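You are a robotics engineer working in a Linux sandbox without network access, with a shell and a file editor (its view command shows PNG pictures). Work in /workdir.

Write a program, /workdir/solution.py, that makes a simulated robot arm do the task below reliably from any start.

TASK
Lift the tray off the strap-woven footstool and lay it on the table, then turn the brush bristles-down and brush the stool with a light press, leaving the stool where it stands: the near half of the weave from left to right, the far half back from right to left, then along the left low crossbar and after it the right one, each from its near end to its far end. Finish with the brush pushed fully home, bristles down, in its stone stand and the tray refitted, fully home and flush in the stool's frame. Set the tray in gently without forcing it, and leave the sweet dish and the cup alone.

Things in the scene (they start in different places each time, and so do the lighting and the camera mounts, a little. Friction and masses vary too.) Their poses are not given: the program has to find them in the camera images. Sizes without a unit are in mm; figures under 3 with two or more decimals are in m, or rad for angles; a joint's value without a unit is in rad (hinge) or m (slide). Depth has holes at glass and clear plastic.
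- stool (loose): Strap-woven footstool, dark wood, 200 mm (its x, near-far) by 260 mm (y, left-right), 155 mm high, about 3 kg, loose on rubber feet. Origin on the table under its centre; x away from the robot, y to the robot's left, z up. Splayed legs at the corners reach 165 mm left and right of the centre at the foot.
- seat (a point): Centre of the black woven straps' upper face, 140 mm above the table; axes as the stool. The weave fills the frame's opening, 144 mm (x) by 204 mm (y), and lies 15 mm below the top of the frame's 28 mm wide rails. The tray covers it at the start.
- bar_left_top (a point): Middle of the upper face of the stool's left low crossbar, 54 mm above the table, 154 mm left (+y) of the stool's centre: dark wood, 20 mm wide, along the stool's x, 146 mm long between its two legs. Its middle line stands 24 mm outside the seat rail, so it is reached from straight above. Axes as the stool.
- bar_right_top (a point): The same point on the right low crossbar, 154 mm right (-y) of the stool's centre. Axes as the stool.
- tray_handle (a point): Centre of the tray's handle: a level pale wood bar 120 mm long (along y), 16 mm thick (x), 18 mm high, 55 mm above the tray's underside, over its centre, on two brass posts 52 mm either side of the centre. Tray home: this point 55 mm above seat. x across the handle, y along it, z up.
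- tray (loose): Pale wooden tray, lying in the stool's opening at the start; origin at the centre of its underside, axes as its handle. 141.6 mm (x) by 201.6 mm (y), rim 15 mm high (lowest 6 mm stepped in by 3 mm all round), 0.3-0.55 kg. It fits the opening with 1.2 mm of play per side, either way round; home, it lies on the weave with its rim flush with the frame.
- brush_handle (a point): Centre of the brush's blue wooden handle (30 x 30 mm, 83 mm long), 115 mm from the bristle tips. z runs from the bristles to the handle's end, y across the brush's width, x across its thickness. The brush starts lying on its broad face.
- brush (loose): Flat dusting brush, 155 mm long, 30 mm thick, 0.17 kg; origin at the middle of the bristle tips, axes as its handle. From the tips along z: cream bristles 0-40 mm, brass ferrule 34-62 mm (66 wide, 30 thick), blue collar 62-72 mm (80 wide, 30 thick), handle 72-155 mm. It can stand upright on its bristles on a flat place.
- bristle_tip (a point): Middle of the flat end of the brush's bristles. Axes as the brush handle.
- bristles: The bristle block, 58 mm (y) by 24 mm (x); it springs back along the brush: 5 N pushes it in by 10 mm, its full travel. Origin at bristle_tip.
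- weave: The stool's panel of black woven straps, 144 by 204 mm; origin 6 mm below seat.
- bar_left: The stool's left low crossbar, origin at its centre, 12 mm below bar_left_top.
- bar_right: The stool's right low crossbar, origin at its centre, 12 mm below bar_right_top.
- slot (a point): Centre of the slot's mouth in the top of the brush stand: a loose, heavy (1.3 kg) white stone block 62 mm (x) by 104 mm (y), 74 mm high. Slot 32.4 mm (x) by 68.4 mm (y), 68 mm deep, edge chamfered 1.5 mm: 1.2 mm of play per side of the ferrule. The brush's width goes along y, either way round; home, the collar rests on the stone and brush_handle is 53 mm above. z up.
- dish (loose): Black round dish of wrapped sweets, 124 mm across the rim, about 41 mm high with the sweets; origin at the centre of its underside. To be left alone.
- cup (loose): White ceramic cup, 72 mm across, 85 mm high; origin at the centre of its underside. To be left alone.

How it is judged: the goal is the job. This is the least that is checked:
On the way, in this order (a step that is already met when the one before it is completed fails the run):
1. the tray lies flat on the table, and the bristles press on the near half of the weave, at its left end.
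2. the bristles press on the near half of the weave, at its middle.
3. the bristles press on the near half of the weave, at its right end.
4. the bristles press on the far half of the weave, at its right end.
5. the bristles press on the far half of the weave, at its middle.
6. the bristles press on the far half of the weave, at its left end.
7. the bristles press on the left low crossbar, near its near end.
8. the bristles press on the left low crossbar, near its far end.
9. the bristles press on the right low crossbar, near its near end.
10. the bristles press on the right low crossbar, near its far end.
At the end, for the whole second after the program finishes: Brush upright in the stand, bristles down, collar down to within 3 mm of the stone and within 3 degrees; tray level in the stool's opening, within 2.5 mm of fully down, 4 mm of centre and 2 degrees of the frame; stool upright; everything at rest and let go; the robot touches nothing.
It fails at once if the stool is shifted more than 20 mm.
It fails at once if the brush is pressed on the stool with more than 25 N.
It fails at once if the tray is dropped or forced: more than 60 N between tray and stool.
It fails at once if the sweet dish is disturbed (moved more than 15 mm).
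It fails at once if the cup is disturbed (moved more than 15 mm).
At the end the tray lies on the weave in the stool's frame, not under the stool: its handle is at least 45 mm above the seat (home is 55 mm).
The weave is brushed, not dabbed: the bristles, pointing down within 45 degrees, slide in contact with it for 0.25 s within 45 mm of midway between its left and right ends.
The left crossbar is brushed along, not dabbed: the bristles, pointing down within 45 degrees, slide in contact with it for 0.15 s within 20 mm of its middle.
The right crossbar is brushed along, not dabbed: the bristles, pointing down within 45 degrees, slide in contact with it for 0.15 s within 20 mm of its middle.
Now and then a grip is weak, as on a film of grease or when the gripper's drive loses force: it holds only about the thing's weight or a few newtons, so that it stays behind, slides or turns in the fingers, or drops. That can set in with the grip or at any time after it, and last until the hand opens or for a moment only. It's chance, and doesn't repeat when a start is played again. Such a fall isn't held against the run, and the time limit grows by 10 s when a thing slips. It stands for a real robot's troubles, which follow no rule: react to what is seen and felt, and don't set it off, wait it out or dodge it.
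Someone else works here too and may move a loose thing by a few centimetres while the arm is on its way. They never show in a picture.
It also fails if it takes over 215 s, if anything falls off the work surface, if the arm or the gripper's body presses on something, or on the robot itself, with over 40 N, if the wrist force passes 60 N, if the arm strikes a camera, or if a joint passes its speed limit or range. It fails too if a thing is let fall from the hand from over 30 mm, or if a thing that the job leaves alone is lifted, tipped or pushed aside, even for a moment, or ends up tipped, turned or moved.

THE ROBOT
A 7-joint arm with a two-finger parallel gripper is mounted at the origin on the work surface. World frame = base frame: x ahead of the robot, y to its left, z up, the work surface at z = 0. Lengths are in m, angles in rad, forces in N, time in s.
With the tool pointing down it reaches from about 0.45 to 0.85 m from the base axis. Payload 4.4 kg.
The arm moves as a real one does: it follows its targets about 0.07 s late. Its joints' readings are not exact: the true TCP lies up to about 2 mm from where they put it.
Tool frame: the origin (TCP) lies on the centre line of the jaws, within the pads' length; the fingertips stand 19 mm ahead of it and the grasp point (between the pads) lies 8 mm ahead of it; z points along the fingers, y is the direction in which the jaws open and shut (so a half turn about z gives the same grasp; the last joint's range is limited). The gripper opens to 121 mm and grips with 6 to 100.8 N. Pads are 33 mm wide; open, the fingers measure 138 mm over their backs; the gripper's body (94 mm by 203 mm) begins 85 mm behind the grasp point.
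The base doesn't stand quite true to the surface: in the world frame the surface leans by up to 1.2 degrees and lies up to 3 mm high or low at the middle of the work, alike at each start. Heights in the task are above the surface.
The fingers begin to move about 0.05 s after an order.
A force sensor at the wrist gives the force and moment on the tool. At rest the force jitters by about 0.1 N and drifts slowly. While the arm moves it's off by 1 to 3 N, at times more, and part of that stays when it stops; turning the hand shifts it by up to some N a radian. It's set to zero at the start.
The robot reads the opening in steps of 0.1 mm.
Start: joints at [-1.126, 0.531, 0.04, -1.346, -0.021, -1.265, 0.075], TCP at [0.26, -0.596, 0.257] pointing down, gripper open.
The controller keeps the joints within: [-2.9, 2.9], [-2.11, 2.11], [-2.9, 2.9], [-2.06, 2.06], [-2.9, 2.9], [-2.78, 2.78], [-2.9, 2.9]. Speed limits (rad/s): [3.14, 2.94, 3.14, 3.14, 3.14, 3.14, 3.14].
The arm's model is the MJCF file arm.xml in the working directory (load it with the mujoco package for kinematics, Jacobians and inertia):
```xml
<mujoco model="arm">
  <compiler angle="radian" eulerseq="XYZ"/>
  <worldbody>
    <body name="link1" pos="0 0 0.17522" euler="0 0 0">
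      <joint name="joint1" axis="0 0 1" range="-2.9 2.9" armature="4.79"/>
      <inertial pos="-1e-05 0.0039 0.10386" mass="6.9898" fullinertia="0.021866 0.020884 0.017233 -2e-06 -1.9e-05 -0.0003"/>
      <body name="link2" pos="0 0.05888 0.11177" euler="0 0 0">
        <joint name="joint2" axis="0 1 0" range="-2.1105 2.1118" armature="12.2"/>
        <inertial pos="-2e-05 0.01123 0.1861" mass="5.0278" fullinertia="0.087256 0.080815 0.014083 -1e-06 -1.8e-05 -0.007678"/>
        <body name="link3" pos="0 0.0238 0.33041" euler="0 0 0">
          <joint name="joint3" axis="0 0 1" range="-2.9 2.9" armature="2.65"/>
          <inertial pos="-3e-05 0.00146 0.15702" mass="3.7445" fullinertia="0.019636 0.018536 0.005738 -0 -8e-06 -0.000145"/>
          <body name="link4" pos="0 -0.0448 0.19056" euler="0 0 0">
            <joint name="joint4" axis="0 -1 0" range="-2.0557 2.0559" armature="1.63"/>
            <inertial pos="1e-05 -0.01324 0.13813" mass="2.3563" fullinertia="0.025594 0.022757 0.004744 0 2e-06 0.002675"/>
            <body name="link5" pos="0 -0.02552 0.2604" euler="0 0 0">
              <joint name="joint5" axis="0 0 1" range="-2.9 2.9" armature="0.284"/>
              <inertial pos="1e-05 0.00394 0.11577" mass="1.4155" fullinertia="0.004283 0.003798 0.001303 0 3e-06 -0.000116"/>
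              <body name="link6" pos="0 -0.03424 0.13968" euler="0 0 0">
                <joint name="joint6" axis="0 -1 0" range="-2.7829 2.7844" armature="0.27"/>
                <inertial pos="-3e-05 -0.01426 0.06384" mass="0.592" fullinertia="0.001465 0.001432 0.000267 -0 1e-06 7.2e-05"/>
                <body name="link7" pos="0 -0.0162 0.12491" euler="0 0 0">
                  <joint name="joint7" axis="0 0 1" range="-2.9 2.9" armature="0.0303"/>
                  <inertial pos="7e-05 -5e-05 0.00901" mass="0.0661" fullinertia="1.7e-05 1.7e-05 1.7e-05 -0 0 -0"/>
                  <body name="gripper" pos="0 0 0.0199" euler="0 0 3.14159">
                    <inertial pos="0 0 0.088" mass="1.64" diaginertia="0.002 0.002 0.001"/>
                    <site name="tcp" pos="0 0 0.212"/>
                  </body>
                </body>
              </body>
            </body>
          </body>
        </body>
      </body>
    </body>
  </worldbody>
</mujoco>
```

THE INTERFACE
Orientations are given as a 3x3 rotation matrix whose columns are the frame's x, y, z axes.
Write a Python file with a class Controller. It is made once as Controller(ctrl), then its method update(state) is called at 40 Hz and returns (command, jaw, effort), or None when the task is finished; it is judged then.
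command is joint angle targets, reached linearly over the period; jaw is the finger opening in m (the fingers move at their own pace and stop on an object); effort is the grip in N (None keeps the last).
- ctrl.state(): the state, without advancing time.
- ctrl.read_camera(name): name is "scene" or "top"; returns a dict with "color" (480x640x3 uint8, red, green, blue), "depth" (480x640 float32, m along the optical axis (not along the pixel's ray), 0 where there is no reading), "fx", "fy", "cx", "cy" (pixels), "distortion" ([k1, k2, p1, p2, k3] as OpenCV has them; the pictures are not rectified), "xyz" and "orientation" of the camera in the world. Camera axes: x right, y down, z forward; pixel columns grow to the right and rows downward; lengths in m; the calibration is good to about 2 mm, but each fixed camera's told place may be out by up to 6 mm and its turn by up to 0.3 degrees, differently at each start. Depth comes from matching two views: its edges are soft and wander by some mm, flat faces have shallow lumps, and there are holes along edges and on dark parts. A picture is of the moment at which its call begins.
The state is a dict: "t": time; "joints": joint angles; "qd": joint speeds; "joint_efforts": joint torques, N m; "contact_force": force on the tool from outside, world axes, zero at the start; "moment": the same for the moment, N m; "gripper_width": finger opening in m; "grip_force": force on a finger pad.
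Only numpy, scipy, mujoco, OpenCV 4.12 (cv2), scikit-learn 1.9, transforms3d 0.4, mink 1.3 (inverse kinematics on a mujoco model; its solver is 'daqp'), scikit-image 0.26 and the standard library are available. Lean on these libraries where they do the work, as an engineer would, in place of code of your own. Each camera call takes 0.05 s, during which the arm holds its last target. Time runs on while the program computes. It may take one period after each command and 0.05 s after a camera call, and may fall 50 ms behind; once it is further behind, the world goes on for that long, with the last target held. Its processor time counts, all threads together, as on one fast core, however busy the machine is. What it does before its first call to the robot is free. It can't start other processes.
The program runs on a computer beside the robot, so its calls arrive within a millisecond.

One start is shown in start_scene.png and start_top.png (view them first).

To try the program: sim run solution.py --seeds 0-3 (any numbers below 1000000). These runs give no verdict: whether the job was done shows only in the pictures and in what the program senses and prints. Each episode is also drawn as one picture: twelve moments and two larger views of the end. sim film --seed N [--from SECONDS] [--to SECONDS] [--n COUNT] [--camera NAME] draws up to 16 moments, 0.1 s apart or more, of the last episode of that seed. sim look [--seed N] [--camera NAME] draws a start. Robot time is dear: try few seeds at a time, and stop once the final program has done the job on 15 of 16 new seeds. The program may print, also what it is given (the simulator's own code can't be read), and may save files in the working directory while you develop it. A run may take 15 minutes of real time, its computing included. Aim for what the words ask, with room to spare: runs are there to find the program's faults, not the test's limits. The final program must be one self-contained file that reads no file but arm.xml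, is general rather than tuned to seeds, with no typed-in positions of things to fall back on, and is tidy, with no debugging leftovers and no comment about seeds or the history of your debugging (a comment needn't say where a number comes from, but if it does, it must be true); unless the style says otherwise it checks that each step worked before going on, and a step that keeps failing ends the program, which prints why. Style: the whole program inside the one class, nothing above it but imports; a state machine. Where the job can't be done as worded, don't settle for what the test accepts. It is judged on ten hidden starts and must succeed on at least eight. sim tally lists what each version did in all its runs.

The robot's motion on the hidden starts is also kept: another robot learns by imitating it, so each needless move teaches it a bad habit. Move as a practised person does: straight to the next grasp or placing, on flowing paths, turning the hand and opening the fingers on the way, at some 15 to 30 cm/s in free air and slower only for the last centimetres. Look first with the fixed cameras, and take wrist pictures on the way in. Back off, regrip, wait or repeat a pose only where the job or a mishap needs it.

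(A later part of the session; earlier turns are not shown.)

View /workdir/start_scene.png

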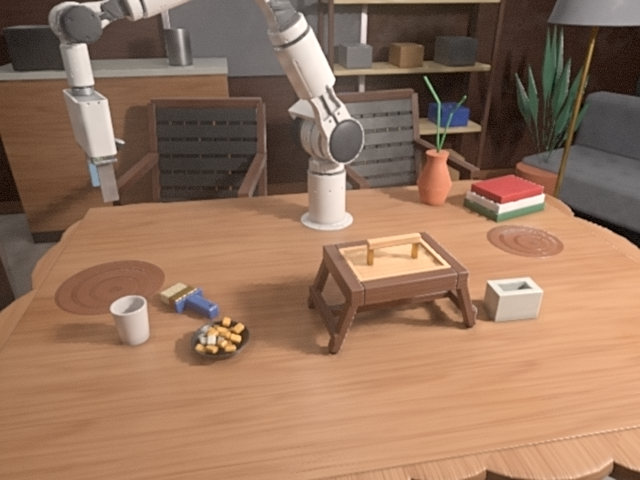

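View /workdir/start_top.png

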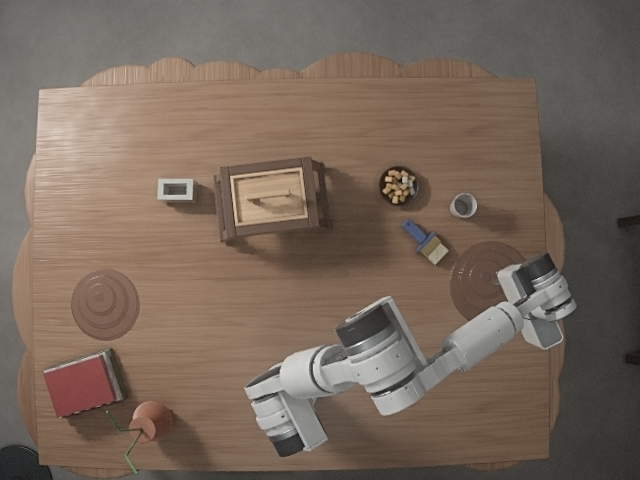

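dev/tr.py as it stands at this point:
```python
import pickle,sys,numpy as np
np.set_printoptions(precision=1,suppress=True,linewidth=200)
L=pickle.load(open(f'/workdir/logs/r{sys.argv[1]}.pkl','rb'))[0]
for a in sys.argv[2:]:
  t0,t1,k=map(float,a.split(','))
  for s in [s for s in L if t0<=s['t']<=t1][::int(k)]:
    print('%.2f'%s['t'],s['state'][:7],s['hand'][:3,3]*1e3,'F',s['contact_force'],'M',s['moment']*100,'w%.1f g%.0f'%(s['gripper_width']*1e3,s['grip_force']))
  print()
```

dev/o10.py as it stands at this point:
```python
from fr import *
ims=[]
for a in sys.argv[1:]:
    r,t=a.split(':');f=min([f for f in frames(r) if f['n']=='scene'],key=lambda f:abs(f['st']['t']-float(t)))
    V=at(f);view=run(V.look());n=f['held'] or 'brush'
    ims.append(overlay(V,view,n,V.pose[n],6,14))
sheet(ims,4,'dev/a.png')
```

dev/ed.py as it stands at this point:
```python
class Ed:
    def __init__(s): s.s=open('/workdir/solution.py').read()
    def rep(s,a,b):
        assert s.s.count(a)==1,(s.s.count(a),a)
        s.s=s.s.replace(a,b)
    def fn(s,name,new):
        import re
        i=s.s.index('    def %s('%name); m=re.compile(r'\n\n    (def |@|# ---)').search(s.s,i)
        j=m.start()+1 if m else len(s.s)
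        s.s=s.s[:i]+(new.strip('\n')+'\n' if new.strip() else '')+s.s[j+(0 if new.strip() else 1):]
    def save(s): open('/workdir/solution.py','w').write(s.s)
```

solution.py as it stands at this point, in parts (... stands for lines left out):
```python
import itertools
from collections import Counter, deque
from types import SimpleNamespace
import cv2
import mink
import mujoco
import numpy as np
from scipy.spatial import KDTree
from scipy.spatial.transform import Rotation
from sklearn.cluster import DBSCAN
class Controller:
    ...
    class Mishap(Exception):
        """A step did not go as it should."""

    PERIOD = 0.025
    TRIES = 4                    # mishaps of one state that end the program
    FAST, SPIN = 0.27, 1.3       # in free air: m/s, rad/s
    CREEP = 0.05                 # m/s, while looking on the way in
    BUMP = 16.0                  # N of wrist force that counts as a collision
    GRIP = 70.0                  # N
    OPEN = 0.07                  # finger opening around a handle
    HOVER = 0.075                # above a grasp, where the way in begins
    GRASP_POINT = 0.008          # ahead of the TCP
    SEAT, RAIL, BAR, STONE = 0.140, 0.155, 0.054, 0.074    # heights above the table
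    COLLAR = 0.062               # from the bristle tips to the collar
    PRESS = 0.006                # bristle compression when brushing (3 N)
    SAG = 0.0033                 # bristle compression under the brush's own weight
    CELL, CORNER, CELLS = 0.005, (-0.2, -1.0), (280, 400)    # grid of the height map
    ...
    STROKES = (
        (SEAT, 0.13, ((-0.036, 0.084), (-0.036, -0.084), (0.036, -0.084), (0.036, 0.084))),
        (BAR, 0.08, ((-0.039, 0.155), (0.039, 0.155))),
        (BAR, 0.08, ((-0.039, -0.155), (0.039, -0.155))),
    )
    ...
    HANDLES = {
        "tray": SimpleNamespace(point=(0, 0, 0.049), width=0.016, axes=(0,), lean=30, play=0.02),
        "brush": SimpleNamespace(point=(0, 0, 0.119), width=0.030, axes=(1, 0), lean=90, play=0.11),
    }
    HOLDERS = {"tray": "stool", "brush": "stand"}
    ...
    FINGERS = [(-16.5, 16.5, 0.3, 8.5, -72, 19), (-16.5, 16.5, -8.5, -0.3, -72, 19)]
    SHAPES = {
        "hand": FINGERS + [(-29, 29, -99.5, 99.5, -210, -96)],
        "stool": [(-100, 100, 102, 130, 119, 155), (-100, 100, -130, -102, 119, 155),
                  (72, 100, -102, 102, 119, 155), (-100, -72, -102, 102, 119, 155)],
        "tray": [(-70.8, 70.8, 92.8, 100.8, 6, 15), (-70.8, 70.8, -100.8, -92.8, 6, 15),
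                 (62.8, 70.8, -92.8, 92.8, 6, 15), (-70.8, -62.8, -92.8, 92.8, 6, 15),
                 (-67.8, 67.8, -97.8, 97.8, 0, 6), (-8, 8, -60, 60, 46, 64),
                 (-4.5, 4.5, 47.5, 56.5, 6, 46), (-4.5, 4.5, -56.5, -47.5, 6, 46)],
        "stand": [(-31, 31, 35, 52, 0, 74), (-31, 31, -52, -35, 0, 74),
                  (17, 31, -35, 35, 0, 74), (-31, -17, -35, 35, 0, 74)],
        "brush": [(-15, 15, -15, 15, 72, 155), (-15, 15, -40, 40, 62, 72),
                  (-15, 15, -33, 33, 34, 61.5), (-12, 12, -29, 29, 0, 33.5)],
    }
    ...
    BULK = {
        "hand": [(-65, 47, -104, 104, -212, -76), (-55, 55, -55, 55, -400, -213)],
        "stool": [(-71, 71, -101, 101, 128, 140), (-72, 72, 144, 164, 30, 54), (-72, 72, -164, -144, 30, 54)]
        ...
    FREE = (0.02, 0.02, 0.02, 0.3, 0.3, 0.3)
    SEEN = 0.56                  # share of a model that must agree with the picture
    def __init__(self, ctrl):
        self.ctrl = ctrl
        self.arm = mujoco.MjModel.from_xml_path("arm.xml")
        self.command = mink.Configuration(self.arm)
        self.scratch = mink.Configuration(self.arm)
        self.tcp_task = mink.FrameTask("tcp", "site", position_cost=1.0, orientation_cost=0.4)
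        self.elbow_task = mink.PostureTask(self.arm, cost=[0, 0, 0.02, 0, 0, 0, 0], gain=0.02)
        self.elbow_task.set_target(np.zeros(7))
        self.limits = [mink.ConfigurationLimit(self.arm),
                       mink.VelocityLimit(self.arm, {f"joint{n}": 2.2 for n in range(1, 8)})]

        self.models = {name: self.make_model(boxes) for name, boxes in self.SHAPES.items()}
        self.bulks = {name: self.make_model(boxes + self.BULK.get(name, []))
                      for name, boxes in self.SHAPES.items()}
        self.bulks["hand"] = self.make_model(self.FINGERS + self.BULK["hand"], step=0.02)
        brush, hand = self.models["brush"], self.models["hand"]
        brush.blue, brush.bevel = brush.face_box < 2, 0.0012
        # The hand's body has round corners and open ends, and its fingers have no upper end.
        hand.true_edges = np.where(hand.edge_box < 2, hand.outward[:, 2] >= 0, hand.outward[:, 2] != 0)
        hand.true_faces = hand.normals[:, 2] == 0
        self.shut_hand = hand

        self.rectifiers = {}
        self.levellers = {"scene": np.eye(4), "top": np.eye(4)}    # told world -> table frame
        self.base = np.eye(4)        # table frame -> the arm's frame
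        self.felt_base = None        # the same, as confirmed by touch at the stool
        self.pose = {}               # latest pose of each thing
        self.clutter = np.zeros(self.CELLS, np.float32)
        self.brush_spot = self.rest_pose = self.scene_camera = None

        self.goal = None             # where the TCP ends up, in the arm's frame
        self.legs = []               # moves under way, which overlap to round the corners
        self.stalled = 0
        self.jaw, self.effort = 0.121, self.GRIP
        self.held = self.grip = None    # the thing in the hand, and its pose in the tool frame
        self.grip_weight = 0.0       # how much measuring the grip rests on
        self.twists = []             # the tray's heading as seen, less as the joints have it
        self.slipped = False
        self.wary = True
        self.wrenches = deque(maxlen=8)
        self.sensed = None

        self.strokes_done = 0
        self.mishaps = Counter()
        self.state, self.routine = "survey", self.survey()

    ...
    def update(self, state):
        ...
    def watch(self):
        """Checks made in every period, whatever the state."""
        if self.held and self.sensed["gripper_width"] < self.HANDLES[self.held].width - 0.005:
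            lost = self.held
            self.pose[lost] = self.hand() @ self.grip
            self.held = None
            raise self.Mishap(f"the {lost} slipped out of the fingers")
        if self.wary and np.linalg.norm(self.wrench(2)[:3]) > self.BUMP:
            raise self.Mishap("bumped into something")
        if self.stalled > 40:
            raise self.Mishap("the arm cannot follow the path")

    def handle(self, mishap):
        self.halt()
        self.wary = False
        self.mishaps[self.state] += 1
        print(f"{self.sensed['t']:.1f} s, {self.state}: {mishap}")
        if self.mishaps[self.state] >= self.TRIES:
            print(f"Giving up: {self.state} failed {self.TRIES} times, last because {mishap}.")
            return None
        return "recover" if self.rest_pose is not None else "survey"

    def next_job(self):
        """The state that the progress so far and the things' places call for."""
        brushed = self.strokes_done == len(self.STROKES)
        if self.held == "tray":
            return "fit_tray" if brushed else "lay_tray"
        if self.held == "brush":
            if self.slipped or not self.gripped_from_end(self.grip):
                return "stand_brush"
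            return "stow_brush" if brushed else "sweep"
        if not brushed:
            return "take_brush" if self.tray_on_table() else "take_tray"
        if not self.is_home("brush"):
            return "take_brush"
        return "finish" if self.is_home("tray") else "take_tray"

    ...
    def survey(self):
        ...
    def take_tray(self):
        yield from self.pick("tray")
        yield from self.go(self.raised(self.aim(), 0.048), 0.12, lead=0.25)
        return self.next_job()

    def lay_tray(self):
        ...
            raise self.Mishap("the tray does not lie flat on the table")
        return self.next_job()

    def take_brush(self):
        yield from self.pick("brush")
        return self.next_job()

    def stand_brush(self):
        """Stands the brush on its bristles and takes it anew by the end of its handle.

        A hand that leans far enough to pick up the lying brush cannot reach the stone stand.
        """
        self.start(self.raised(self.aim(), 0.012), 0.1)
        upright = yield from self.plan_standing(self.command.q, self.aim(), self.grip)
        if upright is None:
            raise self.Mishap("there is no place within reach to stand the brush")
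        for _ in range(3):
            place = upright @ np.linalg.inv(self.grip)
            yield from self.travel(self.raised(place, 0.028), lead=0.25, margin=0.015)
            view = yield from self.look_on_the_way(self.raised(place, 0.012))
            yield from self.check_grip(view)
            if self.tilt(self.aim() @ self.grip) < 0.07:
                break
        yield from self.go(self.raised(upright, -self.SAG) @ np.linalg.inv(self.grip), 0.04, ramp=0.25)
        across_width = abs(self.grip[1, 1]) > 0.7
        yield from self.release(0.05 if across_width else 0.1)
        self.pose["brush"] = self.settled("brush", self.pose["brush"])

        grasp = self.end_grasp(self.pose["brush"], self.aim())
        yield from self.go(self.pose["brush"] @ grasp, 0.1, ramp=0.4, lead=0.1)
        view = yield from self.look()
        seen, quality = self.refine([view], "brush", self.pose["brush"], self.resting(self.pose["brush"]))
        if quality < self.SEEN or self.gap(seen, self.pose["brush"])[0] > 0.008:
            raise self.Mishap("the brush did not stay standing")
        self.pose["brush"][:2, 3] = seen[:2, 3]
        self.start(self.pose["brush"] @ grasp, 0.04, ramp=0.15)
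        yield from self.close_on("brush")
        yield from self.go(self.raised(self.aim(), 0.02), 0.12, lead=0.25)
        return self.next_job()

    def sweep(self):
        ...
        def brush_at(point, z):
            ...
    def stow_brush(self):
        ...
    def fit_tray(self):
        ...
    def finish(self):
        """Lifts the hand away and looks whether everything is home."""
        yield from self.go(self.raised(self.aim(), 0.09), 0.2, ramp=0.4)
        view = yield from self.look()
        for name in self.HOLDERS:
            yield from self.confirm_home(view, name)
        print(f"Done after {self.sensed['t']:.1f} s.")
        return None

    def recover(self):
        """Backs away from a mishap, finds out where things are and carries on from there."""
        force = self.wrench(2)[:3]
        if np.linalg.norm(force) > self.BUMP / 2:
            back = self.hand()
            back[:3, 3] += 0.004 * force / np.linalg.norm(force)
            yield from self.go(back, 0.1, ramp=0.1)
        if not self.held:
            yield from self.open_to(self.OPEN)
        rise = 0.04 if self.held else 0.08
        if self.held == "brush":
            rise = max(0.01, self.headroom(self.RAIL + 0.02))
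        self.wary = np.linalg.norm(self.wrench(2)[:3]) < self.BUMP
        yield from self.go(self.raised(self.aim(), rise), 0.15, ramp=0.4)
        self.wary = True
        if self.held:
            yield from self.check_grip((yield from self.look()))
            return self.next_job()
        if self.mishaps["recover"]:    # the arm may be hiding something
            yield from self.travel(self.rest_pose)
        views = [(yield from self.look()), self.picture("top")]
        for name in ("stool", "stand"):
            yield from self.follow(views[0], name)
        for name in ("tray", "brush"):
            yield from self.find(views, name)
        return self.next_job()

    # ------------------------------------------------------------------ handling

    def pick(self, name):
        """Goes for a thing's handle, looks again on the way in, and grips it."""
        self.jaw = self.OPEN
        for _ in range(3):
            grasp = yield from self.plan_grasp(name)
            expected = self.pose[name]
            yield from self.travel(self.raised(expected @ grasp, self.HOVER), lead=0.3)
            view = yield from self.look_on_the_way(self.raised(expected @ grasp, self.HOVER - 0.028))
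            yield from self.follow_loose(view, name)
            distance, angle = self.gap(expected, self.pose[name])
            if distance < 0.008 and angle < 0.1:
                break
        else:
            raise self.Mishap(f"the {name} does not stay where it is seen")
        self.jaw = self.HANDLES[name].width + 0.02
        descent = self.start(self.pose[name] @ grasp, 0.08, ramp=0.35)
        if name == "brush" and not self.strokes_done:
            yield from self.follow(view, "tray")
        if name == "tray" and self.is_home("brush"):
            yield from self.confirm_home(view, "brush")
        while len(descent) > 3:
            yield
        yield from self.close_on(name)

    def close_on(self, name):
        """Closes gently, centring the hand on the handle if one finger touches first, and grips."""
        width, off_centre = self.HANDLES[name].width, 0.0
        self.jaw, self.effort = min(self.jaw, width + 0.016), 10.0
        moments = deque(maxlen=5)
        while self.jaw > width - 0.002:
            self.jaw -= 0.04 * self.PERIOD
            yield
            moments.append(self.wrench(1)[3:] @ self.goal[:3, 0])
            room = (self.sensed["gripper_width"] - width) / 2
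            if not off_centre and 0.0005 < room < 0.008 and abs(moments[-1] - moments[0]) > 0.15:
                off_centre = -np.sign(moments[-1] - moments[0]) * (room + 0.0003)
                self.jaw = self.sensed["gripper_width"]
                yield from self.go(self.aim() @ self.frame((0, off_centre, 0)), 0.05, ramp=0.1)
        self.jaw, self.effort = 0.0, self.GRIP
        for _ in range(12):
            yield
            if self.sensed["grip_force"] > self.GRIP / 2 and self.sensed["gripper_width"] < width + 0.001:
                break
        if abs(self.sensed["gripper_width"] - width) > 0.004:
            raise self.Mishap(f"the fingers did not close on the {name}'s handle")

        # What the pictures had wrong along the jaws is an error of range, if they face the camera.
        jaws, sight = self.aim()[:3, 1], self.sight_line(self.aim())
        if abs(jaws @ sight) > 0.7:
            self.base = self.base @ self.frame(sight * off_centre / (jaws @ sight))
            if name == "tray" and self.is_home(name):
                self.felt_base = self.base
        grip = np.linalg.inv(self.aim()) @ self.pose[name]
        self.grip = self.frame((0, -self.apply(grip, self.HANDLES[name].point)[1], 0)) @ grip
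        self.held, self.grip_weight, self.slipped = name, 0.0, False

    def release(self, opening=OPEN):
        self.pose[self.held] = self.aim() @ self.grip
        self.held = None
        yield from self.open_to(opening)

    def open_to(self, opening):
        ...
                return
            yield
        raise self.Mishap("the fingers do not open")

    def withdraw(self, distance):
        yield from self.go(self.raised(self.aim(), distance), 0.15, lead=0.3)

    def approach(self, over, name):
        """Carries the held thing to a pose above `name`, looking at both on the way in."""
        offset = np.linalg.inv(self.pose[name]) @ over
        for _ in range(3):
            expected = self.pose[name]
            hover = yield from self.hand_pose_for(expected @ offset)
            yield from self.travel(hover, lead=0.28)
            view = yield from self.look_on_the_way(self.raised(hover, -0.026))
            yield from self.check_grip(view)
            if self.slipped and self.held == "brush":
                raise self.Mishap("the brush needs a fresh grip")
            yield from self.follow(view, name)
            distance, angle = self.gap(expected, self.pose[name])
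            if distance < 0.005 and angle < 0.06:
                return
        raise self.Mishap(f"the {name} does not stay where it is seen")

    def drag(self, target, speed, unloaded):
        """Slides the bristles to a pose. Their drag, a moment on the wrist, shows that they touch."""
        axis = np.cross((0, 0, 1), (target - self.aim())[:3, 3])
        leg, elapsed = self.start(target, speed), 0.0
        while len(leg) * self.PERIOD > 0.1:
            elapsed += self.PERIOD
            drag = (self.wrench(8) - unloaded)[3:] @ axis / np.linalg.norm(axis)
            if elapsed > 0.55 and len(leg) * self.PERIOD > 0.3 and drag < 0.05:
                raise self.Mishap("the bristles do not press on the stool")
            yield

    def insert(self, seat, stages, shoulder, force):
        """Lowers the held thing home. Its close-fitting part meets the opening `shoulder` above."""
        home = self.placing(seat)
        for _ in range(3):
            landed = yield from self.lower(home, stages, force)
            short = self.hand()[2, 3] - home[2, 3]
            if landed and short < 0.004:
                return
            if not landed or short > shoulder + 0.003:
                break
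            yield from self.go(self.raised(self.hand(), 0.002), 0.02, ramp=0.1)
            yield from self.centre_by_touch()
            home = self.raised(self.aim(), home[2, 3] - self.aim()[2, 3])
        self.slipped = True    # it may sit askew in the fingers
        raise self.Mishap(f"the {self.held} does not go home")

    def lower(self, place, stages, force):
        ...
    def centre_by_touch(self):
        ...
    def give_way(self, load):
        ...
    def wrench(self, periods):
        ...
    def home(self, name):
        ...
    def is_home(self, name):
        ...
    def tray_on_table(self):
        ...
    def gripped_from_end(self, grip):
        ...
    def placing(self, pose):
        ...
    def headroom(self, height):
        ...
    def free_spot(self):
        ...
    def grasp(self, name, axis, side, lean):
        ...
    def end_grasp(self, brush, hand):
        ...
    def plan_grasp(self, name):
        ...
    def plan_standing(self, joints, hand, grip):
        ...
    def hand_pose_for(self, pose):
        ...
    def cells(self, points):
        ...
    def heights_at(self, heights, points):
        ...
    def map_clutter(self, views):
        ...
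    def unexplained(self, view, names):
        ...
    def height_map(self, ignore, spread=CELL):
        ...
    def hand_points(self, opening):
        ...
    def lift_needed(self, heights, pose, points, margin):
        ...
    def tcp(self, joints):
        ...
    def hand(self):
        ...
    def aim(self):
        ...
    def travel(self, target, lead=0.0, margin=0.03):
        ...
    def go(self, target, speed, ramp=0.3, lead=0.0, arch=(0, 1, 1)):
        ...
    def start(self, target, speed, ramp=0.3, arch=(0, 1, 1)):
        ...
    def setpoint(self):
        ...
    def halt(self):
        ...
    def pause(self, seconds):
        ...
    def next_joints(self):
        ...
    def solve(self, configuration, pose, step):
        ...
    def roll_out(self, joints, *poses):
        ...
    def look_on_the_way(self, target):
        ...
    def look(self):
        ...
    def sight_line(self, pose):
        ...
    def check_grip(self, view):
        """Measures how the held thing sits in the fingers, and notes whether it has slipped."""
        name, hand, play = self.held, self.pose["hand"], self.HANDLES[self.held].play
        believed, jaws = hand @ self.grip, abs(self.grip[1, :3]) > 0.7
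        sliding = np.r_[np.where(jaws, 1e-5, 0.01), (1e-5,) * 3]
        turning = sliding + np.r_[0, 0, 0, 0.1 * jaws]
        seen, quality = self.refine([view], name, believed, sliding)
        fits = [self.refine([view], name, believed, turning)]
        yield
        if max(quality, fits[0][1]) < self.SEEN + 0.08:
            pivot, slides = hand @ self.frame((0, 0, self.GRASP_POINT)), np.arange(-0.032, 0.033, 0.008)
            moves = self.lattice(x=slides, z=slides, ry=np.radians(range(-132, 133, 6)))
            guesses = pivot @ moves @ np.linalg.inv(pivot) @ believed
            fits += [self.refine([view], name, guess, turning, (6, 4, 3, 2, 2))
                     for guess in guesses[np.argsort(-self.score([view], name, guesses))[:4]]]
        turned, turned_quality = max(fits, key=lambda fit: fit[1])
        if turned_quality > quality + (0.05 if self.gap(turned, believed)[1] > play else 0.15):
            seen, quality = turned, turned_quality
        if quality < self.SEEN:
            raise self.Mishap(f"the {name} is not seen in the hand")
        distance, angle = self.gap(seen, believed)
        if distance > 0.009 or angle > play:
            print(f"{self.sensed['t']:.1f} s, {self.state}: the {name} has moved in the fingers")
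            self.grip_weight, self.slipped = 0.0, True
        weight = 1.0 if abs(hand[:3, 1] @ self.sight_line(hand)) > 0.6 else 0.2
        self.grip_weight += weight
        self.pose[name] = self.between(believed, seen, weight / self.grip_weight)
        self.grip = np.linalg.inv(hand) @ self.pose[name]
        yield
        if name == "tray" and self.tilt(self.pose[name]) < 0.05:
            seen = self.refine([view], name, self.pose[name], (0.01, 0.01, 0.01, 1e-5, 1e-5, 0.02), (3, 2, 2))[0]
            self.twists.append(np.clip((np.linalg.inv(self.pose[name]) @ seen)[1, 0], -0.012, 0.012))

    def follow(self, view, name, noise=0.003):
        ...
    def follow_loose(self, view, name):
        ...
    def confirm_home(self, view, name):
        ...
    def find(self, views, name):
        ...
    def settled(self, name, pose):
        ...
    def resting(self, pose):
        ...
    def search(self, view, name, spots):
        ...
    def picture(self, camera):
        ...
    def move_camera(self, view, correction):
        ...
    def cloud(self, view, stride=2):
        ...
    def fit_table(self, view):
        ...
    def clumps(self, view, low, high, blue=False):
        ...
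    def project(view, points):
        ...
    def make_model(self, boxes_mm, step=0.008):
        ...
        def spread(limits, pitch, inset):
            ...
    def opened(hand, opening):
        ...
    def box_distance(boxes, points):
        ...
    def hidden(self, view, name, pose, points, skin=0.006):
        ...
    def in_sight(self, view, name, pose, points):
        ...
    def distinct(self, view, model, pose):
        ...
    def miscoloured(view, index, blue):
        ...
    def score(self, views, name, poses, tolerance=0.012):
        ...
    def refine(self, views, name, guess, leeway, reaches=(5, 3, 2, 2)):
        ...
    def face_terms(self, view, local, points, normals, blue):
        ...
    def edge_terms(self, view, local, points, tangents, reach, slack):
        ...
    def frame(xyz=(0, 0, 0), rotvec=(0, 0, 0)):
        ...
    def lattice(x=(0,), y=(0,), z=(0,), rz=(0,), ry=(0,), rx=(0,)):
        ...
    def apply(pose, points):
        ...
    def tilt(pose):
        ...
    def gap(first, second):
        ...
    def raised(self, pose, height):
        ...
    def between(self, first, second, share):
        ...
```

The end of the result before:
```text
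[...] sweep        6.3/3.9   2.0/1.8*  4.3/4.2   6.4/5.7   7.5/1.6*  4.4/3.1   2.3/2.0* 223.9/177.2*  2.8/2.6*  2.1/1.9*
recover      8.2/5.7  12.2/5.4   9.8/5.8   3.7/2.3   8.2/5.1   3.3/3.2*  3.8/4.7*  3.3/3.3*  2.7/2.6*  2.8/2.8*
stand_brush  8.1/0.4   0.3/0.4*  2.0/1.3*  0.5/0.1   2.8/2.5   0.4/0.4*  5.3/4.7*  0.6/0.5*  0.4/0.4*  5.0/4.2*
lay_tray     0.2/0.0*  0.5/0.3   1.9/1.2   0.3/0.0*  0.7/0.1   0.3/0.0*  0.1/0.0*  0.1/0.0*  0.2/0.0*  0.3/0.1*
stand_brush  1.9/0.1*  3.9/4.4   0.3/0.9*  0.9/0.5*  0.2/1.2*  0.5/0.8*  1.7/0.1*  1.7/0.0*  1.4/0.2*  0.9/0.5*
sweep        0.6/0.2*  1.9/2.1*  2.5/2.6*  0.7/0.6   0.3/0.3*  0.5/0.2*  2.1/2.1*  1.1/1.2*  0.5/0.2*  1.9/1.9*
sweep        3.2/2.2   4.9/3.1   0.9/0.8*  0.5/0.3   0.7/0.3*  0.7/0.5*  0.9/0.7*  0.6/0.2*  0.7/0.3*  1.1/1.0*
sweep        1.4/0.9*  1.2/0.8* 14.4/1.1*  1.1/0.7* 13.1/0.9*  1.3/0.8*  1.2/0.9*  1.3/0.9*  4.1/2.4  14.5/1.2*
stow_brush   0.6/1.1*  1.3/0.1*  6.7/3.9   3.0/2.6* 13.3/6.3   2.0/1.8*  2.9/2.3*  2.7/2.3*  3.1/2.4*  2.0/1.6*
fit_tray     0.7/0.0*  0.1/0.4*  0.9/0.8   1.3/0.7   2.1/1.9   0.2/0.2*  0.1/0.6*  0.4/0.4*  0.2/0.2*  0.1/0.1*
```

```bash
cd /workdir/dev; python tr.py 3 21.6,27.4,4; python o10.py 3:16.1 3:18.1 3:21.4 3:27.5  4:17.2 4:20.6 5:17.4 5:20.8
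```

View /workdir/dev/a.png

```text
21.60 sweep [487.8  51.7 307.9] F [-1.3 -0.6 -0.8] M [ 3.  -2.5  0.9] w29.9 g27
21.70 sweep [487.8  51.5 302.8] F [-0.5 -0.3 -0.5] M [3.4 0.6 0.7] w29.9 g27
21.80 sweep [487.9  51.4 296. ] F [-0.5 -1.6 -1.4] M [ 3.1 -0.5  0.1] w29.9 g27
21.90 sweep [487.7  51.4 286.7] F [-0.2  0.2 -3. ] M [ 2.7 -0.3  0.4] w29.9 g27
22.00 sweep [487.3  51.8 279. ] F [-0.5 -0.  -3.6] M [3.  1.  0.3] w29.9 g27
22.10 sweep [487.5  52.4 273.6] F [-0.7 -0.6 -2.3] M [ 3.1 -0.3  0.6] w29.9 g27
22.20 sweep [487.6  53.  268.4] F [-0.6 -0.6 -1.5] M [-2.2  0.5  1.8] w29.9 g27
22.30 sweep [487.5  53.3 264.3] F [-1.  -0.7  0.6] M [-8.1 -6.   0.6] w29.9 g27
22.40 sweep [487.6  53.4 263.3] F [-0.9 -0.8  1.4] M [-5.4  3.5 -0. ] w29.9 g27
22.50 sweep [487.7  52.4 263.2] F [-1.3  1.2  2.1] M [30.5 10.7 -1.2] w29.9 g27
22.60 sweep [488.   44.9 263. ] F [-0.9  2.5  2.6] M [72.1 10.4 -2.5] w29.8 g70
22.70 sweep [488.5  32.1 263.1] F [-0.8  0.2  2.8] M [30.1  1.6 -0.5] w29.8 g70
22.80 sweep [489.   18.2 263.2] F [-1.1 -1.   0.9] M [24.3  3.   0.2] w29.8 g70
22.90 sweep [489.4   4.9 263.2] F [-1.4  0.9  1.1] M [25.7  1.3 -0.7] w29.8 g70
23.00 sweep [489.5  -7.9 263.2] F [ 0.2 -0.5  0.2] M [26.   4.5  0.7] w29.8 g70
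23.10 sweep [490.4 -20.6 263.4] F [-1.9  1.1  0.6] M [22.5  4.7 -0.2] w29.8 g70
23.20 sweep [491.3 -33.2 263.3] F [0.  0.2 1.7] M [22.3  1.8  0.1] w29.8 g70
23.30 sweep [491.9 -45.7 263.3] F [1.  0.4 0.5] M [24.2  2.6 -0.9] w29.8 g70
23.40 sweep [492.4 -58.3 263.2] F [ 0.2 -0.7  1.3] M [24.3  2.3  0.3] w29.8 g70
23.50 sweep [493.  -71.  263.2] F [ 0.  -0.4  0.4] M [25.4  2.4 -0.2] w29.8 g70
23.60 sweep [493.5 -83.6 263.2] F [ 0.2 -0.1  0.8] M [25.3  1.2  0.5] w29.8 g70
23.70 sweep [494.1 -96.3 263.2] F [-1.  -0.5  1.2] M [25.1  2.1  1.2] w29.8 g70
23.80 sweep [ 494.5 -108.2  263.2] F [-0.4  0.3  0.3] M [13.6  0.8  1.2] w29.8 g70
23.90 sweep [ 494.6 -114.8  263. ] F [-0.3 -0.5  1.5] M [11.9  0.  -0.1] w29.8 g70
24.00 sweep [ 495.2 -115.5  263.2] F [-2.4 -0.7  0.7] M [-1.8 37.1  0.1] w29.8 g70
24.10 sweep [ 501.3 -115.2  264. ] F [-2.3  0.3  0.9] M [-0.5 36.   0.8] w29.8 g70
24.20 sweep [ 513.3 -114.6  264. ] F [-0.7 -0.9  0.5] M [-1.5 23.5  0.3] w29.8 g70
24.30 sweep [ 525.8 -113.6  263. ] F [-1.3 -0.3  0.8] M [ 0.6 24.2  0.9] w29.8 g70
24.40 sweep [ 537.9 -112.7  262.7] F [-2.1 -0.5  1.4] M [ 1.2 24.2 -0.1] w29.8 g70
24.50 sweep [ 549.9 -112.1  262.7] F [-2.1 -0.5  2.6] M [ 0.5 23.6  0.6] w29.8 g70
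24.60 sweep [ 561.  -111.6  262.5] F [-0.2 -0.7  3. ] M [ 0.5 13.   0.9] w29.8 g70
24.70 sweep [ 566.7 -111.1  261.9] F [ 0.5 -1.5  1.7] M [-1.1 11.5  0.4] w29.8 g70
24.80 sweep [ 567.2 -110.2  262.4] F [-0.9 -2.5  1.3] M [-35.6   3.8   0.7] w29.8 g70
24.90 sweep [ 566.6 -104.2  263.2] F [-0.2 -2.6  1.5] M [-37.1  -1.5   0.5] w29.8 g70
25.00 sweep [565.7 -92.1 263.6] F [-0.6  0.2  1.6] M [-21.8   1.1   0.9] w29.8 g70
25.10 sweep [565.2 -78.5 263.7] F [-0.2  0.1  0.7] M [-17.3   2.3   1.4] w29.8 g70
25.20 sweep [564.7 -65.4 263.6] F [-0.9 -0.5  1.5] M [-18.3   1.3   0.3] w29.8 g70
25.30 sweep [564.2 -52.7 263.5] F [ 0.1 -1.9  1.8] M [-19.8   1.3   0.9] w29.8 g70
25.40 sweep [563.6 -40.1 263.4] F [-0.1 -0.5  1.5] M [-21.3   1.8   1.5] w29.8 g70
25.50 sweep [563.1 -27.6 263.3] F [-0.9 -2.1  0.9] M [-22.1   1.5   0.6] w29.8 g70
25.60 sweep [562.5 -15.1 263.3] F [-0.6 -1.3  1.6] M [-23.2   1.2   0.4] w29.8 g70
25.70 sweep [561.9  -2.5 263.3] F [-0.8 -2.7  1. ] M [-22.8   1.5   0.9] w29.8 g70
25.80 sweep [561.4  10.3 263.3] F [-0.1 -0.7  2.5] M [-21.9   1.8   1.5] w29.8 g70
25.90 sweep [560.8  23.  263.3] F [-0.1 -2.1  1.7] M [-22.2   1.8   1.2] w29.8 g70
26.00 sweep [560.1  35.6 263.3] F [-0.8 -0.8 -0.4] M [-21.2   1.1   0.8] w29.8 g70
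26.10 sweep [559.2  47.9 263.3] F [-0.7  1.2 -0.5] M [-13.    4.5   1.7] w29.8 g70
26.20 sweep [559.1  56.3 263.3] F [-0.7 -3.6  0.4] M [-195.8    7.6    7.8] w29.8 g70
26.30 sweep [559.1  56.4 263.6] F [-0.4 -6.2 -0.1] M [-187.6   -6.2    7.9] w29.8 g70
26.40 sweep [559.2  56.4 267.3] F [ 1.9 -6.4 -3.2] M [-195.4  -56.4    8.1] w29.8 g70
26.50 sweep [558.5  56.1 278.8] F [-1.9 -4.6 -4.2] M [-165.1   -2.     9.9] w29.8 g70
26.60 sweep [559.1  57.6 294.8] F [ 0.2 -1.5 -0.1] M [ 8.4 -0.9  0.8] w29.8 g70
26.70 sweep [559.4  57.9 306.2] F [ 0.  -1.   0.1] M [-5.2 -7.3  0.1] w29.8 g70
26.80 sweep [556.3  60.4 309.5] F [ 2.1 -1.5 -1.8] M [ -9.8 -22.8   0.5] w29.8 g70
26.90 sweep [545.9  68.1 310.3] F [ 0.9 -2.2 -3.6] M [-11.2 -12.2   0.6] w29.8 g70
27.00 sweep [530.   81.5 312.7] F [ 1.4 -2.2 -2.5] M [-3.6 -6.1  1. ] w29.8 g70
27.10 sweep [511.8  97.3 315.9] F [ 0.6 -0.6 -3.8] M [4.5 3.3 0.6] w29.8 g70
27.20 sweep [495.3 111.9 318.4] F [-3.3 -0.1 -3.3] M [13.6 12.7  0.4] w29.8 g70
27.30 sweep [484.7 121.5 319.8] F [-3.   1.8 -2.3] M [16.2 17.2  0.4] w29.8 g70
27.40 sweep [481.2 125.2 318.8] F [-1.1  0.4 -1.6] M [10.4  7.5  1. ] w29.8 g70
```

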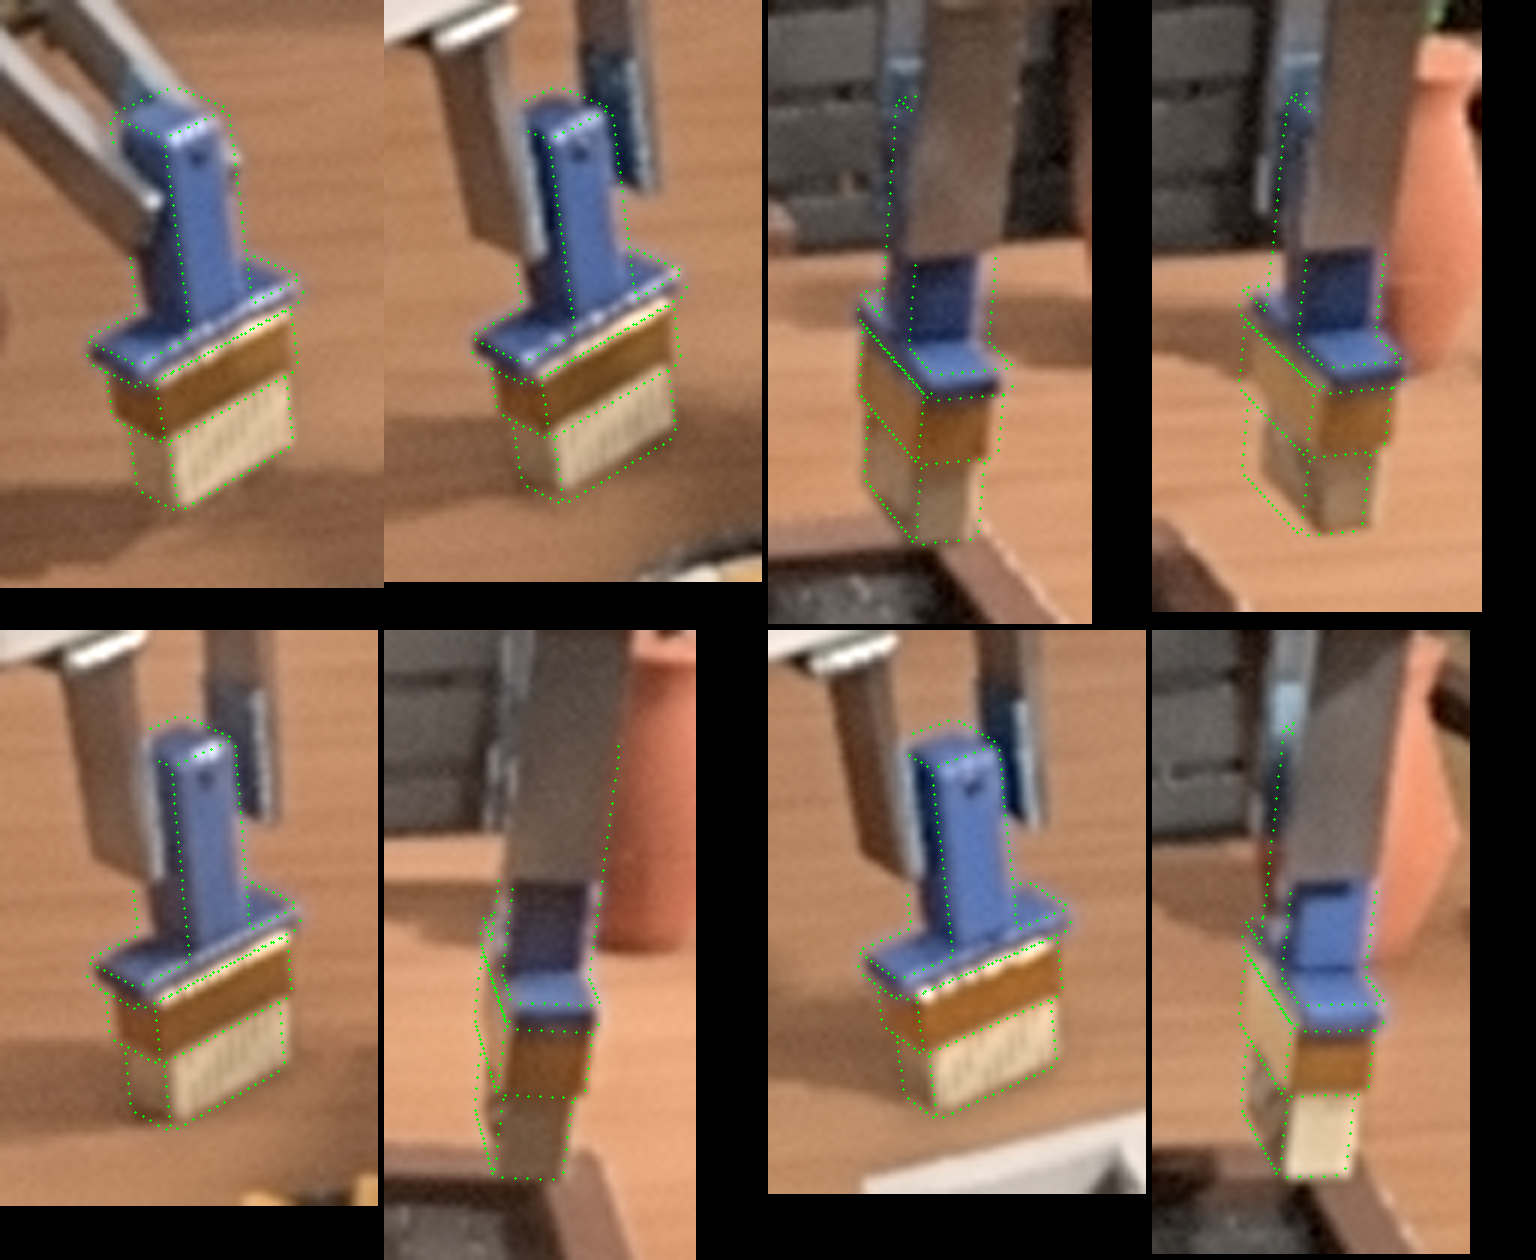

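```bash
cd /workdir/dev; cat > gf.py <<'E'
import pickle,sys,itertools
for r in sys.argv[1:]:
    L=pickle.load(open(f'/workdir/logs/r{r}.pkl','rb'))[0]
    o=[]
    for k,g in itertools.groupby(L,lambda s:round(s['grip_force']/8)*8):
        g=list(g)
        if len(g)>5 and k>0:o.append('%.1f-%.1f:%d(%.1f)'%(g[0]['t'],g[-1]['t'],g[len(g)//2]['grip_force'],g[-1]['gripper_width']*1e3))
    print(r,*o)
E
python gf.py 0 1 2 3 4 5; python tr.py 3 18.4,19.0,1
```

```text
0 4.9-5.1:11(15.9) 9.4-13.0:69(15.7) 17.3-19.9:69(29.8) 21.4-45.6:69(29.8) 49.5-61.7:69(15.7)
1 5.5-8.9:69(15.7) 14.1-16.6:69(29.8) 18.3-46.1:69(29.8) 50.3-83.9:69(15.7)
2 5.3-8.6:69(15.7) 14.2-16.7:69(29.8) 18.5-40.6:70(29.8) 44.5-48.7:69(15.7)
3 5.3-8.6:69(15.7) 14.3-16.9:69(29.8) 18.7-18.8:69(29.8) 18.9-22.6:27(29.9) 22.6-31.4:69(29.8) 32.5-36.8:69(29.8) 41.8-61.5:69(29.8) 65.9-70.2:70(15.7)
4 5.4-8.7:69(15.7) 13.5-13.7:69(29.8) 13.8-16.1:70(29.8) 17.8-34.7:69(29.8) 35.7-47.7:69(29.8) 48.8-53.6:69(29.8)
5 5.5-8.8:69(15.7) 13.7-16.3:69(29.8) 18.0-39.6:69(29.8) 43.8-48.0:70(15.7)
18.40 stand_b [ 455.9 -390.4  126.5] F [-0.7 -0.6 -0.2] M [ 2.  -1.  -0.4] w39.5 g0
18.43 stand_b [ 455.8 -390.5  126.5] F [-0.6 -0.5 -0.3] M [ 1.7 -1.6  0.2] w38.5 g0
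18.45 stand_b [ 455.8 -390.6  126.5] F [-0.4 -0.4 -0.4] M [ 1.8 -1.6 -0.9] w37.5 g0
18.48 stand_b [ 455.8 -390.6  126.5] F [-0.4 -0.5 -0.5] M [ 2.1 -0.9  0. ] w36.5 g0
18.50 stand_b [ 455.8 -390.6  126.5] F [-0.3 -0.5 -0.3] M [ 2.9 -2.  -0.2] w35.4 g0
18.52 stand_b [ 455.8 -390.6  126.5] F [-0.1 -0.4 -0.2] M [ 2.3 -1.3 -0.3] w34.4 g0
18.55 stand_b [ 455.8 -390.6  126.4] F [-0.1 -0.4 -0.5] M [ 2.6 -1.5 -0.8] w33.4 g0
18.57 stand_b [ 455.8 -390.5  126.4] F [-0.5 -0.1 -0.3] M [9.8 2.9 0.4] w32.4 g0
18.60 stand_b [ 455.8 -390.4  126.4] F [-0.4 -0.  -0.4] M [8.5 3.8 0.1] w31.4 g0
18.62 stand_b [ 455.8 -390.3  126.3] F [-0.5 -0.1 -0.3] M [ 9.3  4.5 -0.4] w30.5 g0
18.65 stand_b [ 455.9 -390.2  126.3] F [-0.3 -0.4 -0.2] M [-4.2 -1.8 -0.5] w29.8 g59
18.68 stand_b [ 456.  -390.2  126.3] F [-0.7 -0.3 -0.4] M [ 1.2  8.2 -0.1] w29.8 g70
18.70 stand_b [ 456.  -390.2  126.3] F [-1.  -0.2 -0.6] M [-2.4  7.9 -0.4] w29.8 g70
18.73 stand_b [ 456.  -390.2  126.3] F [-0.5 -0.4 -0.7] M [-5.4  5.9 -0.7] w29.8 g70
18.75 stand_b [ 456.1 -390.2  126.4] F [-1.  -0.3 -0.9] M [-0.6  9.7 -0.1] w29.8 g70
18.77 stand_b [ 456.2 -390.1  126.6] F [-1.1 -0.2 -1.2] M [ 7.1 11.8 -0.1] w29.8 g70
18.80 stand_b [ 456.4 -390.2  126.9] F [-0.6 -0.3 -1.5] M [3.6 5.4 0.5] w29.8 g70
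18.82 stand_b [ 456.4 -390.   127.5] F [ 0.1 -1.2 -1.5] M [-11.1 -14.2   0.1] w29.8 g70
18.85 stand_b [ 456.2 -389.8  128.3] F [-0.6 -0.8 -2.5] M [-3.2 -9.3  0.8] w29.9 g43
18.88 stand_b [ 455.9 -389.4  129.5] F [-0.9  0.5 -3.3] M [ 4.6 -1.6  0.5] w29.9 g32
18.90 sweep [ 455.7 -389.1  131.1] F [-0.4  0.2 -3.4] M [6.8 1.1 0.1] w29.9 g29
18.93 sweep [ 455.6 -388.9  133.1] F [-0.6 -0.1 -2.5] M [ 8.   1.9 -1. ] w29.9 g28
18.95 sweep [ 455.6 -388.9  135.4] F [-0.3  0.7 -1.9] M [ 6.9  1.  -0.1] w29.9 g28
18.98 sweep [ 455.8 -389.   137.9] F [-0.7  0.2 -1.1] M [ 6.5  0.  -0.2] w29.9 g27
19.00 sweep [ 456.  -389.2  140.3] F [-1.1 -0.1 -1.4] M [ 3.8 -0.1 -0.5] w29.9 g27
```

```bash
cd /workdir/dev; python - <<'E'
from ed import Ed
e=Ed()
e.rep("GRIP = 70.0 ","GRIP = 85.0 ")
e.rep('''        self.slipped = False
        self.wary''','''        self.slipped = self.weak = False    # since it was gripped: seen to move, felt to slacken
        self.wary''')
e.rep('''        if self.wary and''','''        if self.held and not self.weak and self.sensed["grip_force"] < self.GRIP / 2:
            self.report(f"the grip on the {self.held} has gone weak")
            self.weak = True
        if self.wary and''')
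e.rep('''        print(f"{self.sensed['t']:.1f} s, {self.state}: {mishap}")
''','''        self.report(mishap)
''')
e.rep('''print(f"{self.sensed['t']:.1f} s, {self.state}: the {name} has moved in the fingers")''','''self.report(f"the {name} has moved in the fingers")''')
e.rep('''print(f"Done after {self.sensed['t']:.1f} s.")''','''self.report("the job is done")''')
e.rep('''            print(f"Giving up: {self.state} failed {self.TRIES} times, last because {mishap}.")''','''            self.report(f"giving up after {self.TRIES} tries")''')
e.rep('''    def next_job(self):''','''    def report(self, news):
        print(f"{self.sensed['t']:.1f} s, {self.state}: {news}")

    def next_job(self):''')
e.rep("if self.slipped or not self.gripped_from_end(self.grip):","if self.slipped or self.weak and not brushed or not self.gripped_from_end(self.grip):")
e.rep('''        yield from self.go(self.raised(self.aim(), 0.048), 0.12, lead=0.25)
''','''        yield from self.lift(0.048)
''')
e.rep('''        yield from self.pick("brush")
''','''        from_slot = self.gap(self.pose["brush"], self.home("brush"))[0] < 0.04
        yield from self.pick("brush")
        yield from self.lift(0.07 if from_slot else 0.02)
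''')
e.rep('''        self.start(self.raised(self.aim(), 0.012), 0.1)
''','')
e.rep('''        yield from self.go(self.raised(self.aim(), 0.02), 0.12, lead=0.25)
''','''        yield from self.lift(0.03)
''')
e.rep('''    def release(self''','''    def lift(self, height):
        """Lifts the thing just gripped straight up, or sets it back if the grip goes weak."""
        place = self.aim()
        leg = self.start(self.raised(place, height), 0.12)
        while len(leg) * self.PERIOD > 0.2 and not self.weak:
            yield
        if self.weak:
            self.halt()
            yield from self.lower(place, ((0.005, 0.06), (0.0, 0.02)), 8.0)
            yield from self.release()
            raise self.Mishap("set it back to grip it again")

    def release(self''')
e.rep("self.held, self.grip_weight, self.slipped = name, 0.0, False","self.held, self.grip_weight, self.slipped, self.weak = name, 0.0, False, False")
e.rep('''if self.sensed["grip_force"] > self.GRIP / 2 and self.sensed["gripper_width"] < width + 0.001:''','''if self.sensed["grip_force"] > 0.8 * self.GRIP and self.sensed["gripper_width"] < width + 0.001:''')
e.fn('pick','''
    def pick(self, name):
        """Goes for a thing's handle, looks again on the way in, and grips it."""
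        self.jaw, expected = self.OPEN, self.pose[name]
        grasp = yield from self.plan_grasp(name)
        yield from self.travel(self.raised(expected @ grasp, self.HOVER), lead=0.3)
        view = yield from self.look_on_the_way(self.raised(expected @ grasp, self.HOVER - 0.028))
        yield from self.follow_loose(view, name)
        distance, angle = self.gap(expected, self.pose[name])
        if distance > 0.007 or angle > 0.08:
            grasp = yield from self.plan_grasp(name)
            yield from self.travel(self.raised(self.pose[name] @ grasp, self.HOVER - 0.035), lead=0.25)
        self.jaw = self.HANDLES[name].width + 0.02
        descent = self.start(self.pose[name] @ grasp, 0.08, ramp=0.35)
        if name == "brush" and not self.strokes_done:
            yield from self.follow(view, "tray")
        if name == "tray" and self.is_home("brush"):
            yield from self.confirm_home(view, "brush")
        while len(descent) > 3:
            yield
        yield from self.close_on(name)
''')
e.fn('approach','''
    def approach(self, over, name):
        """Carries the held thing to a pose above `name`, looking at both on the way in."""
        expected = self.pose[name]
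        hover = yield from self.hand_pose_for(over)
        yield from self.travel(hover, lead=0.28)
        view = yield from self.look_on_the_way(self.raised(hover, -0.026))
        yield from self.check_grip(view)
        if self.next_job() != self.state:
            raise self.Mishap(f"the {self.held} needs a fresh grip")
        yield from self.follow(view, name)
        moved = self.pose[name] @ np.linalg.inv(expected)
        hover = self.placing(self.raised(moved @ over, -0.026))
        distance, angle = self.gap(hover, self.aim())
        if distance > 0.005 or angle > 0.06:
            yield from self.travel(hover, lead=0.15, margin=0.01)
''')
e.rep('''                raise self.Mishap("the bristles do not press on the stool")
''','''                raise self.Mishap("the bristles do not press on the stool")
            if self.weak:
                raise self.Mishap("the grip is too weak to brush with")
''')
e.rep('''            if landed and short < 0.004:
                return
            if not landed or short > shoulder + 0.003:
''','''            if not landed or short < 0.004:    # if it slid in the fingers instead, the next look tells
                return
            if short > shoulder + 0.003:
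''')
e.rep('''        self.grip_weight += weight
''','''        self.grip_weight = weight + self.grip_weight * (weight < 1 or distance < 0.0035)
''')
e.rep('''            rise = max(0.01, self.headroom(self.RAIL + 0.02))
''','''            tips = (self.aim() @ self.grip)[:3, 3]
            at_stool = np.linalg.norm((tips - self.pose["stool"][:3, 3])[:2]) < 0.2
            rise = max(0.005, (self.RAIL if at_stool else self.STONE) + 0.02 - tips[2])
''')
e.fn('headroom','')
e.save()
E
cat > inj.py <<'E'
_B3=Controller
import json
class Controller(_B3):
    # dev only: a fault chosen by the stool's place, so that each seed gets its own
    plan=None;t0=None;done=False;until=None
    def update(s,st):
        r=super().update(st)
        if s.plan is None and 'stool' in s.pose:
            P=json.load(open('/workdir/dev/plan.json'));p=s.pose['stool'][:2,3]*1e3
            s.plan=min(P,key=lambda a:np.hypot(a['at'][0]-p[0],a['at'][1]-p[1]))['faults'];print(s.plan)
        if r is None or not s.plan: return r
        state,stroke,delay,kind=s.plan[0]
        if s.t0 is None and s.state==state and s.strokes_done==stroke: s.t0=st['t']
        if s.t0 is not None and st['t']>s.t0+delay:
            if kind=='drop':
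                if st['t']<s.t0+delay+.25: return r[0],max(st['gripper_width'],0)+.002 if st['t']<s.t0+delay+.1 else st['gripper_width'],r[2]
                print('injected drop',st['t']);s.plan.pop(0);s.t0=None
            else:
                if r[1]<.01: return r[0],r[1],6.
                print('weak ended',st['t']);s.plan.pop(0);s.t0=None
        return r
E
cat > plan.json <<'E'
[{"at":[541,-17],"faults":[["stand_brush",0,0.9,"drop"]]},
 {"at":[549,43],"faults":[["sweep",0,4.0,"weak"],["sweep",1,1.2,"drop"]]},
 {"at":[539,47.5],"faults":[["lay_tray",0,0.2,"drop"],["fit_tray",3,0.5,"drop"]]}]
E
cat > go.sh <<'E'
cd /workdir; cat solution.py dev/wrap.py $2 > dev/dbg.py; sim run dev/dbg.py --seeds $1 | tee dev/out.txt
python - <<'P'
import re,os
for s,p in re.findall(r'seed (\d+): .*?(/workdir/logs/r\d+\.pkl)',open('/workdir/dev/out.txt').read(),re.S):
    if os.path.exists(p): os.rename(p,f'/workdir/logs/r{s}.pkl')
P
E
bash go.sh 6-8 dev/inj.py
```

```text
seed 6: ran (65.53 s, 1.11 s of it while the program computed)
  peaks (forces smoothed over 0.04 s; joint_speed as a share of its limit): {'wrist_N': 24.38, 'joint_speed': 0.52}
  printed:
    /workdir/logs/r5698946.pkl
    [['stand_brush', 0, 0.9, 'drop']]
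    14.9 s, stand_brush: the grip on the brush has gone weak
    injected drop 15.1167
    15.2 s, stand_brush: the brush slipped out of the fingers
    46.6 s, stow_brush: bumped into something
    50.2 s, stow_brush: bumped into something
    53.7 s, stow_brush: bumped into something
    64.2 s, stow_brush: bumped into something
    64.2 s, stow_brush: giving up after 4 tries
seed 7: ran (62.23 s, 3.18 s of it while the program computed)
  peaks (forces smoothed over 0.04 s; joint_speed as a share of its limit): {'wrist_N': 9.87, 'joint_speed': 0.48}
  printed:
    /workdir/logs/r9356741.pkl
    [['sweep', 0, 4.0, 'weak'], ['sweep', 1, 1.2, 'drop']]
    22.8 s, sweep: the grip on the brush has gone weak
    22.8 s, sweep: the grip is too weak to brush with
    weak ended 25.2583
    33.7 s, sweep: the grip on the brush has gone weak
    34.0 s, sweep: the brush needs a fresh grip
    injected drop 33.9917
    34.1 s, recover: the brush slipped out of the fingers
    40.1 s, take_brush: the brush's handle cannot be reached
    42.9 s, take_brush: the brush's handle cannot be reached
    50.0 s, take_brush: the brush's handle cannot be reached
    60.8 s, take_brush: the brush's handle cannot be reached
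    60.8 s, take_brush: giving up after 4 tries
seed 8: ran (61.08 s, 1.71 s of it while the program computed)
  peaks (forces smoothed over 0.04 s; joint_speed as a share of its limit): {'wrist_N': 26.31, 'joint_speed': 0.7}; upsets: ['brush was moved 16 mm at 18.5 s']
  printed:
    /workdir/logs/r3825068.pkl
    [['lay_tray', 0, 0.2, 'drop'], ['fit_tray', 3, 0.5, 'drop']]
    6.4 s, lay_tray: the grip on the tray has gone weak
    injected drop 6.5583
    6.7 s, lay_tray: the tray slipped out of the fingers
    49.1 s, stow_brush: bumped into something
    52.6 s, stow_brush: bumped into something
    56.2 s, stow_brush: bumped into something
    59.8 s, stow_brush: bumped into something
    59.8 s, stow_brush: giving up after 4 tries
seed 6 drawn, picture: /workdir/pics/film_23_6.png
seed 7 drawn, picture: /workdir/pics/film_23_7.png
seed 8 drawn, picture: /workdir/pics/film_23_8.png
3 run
```

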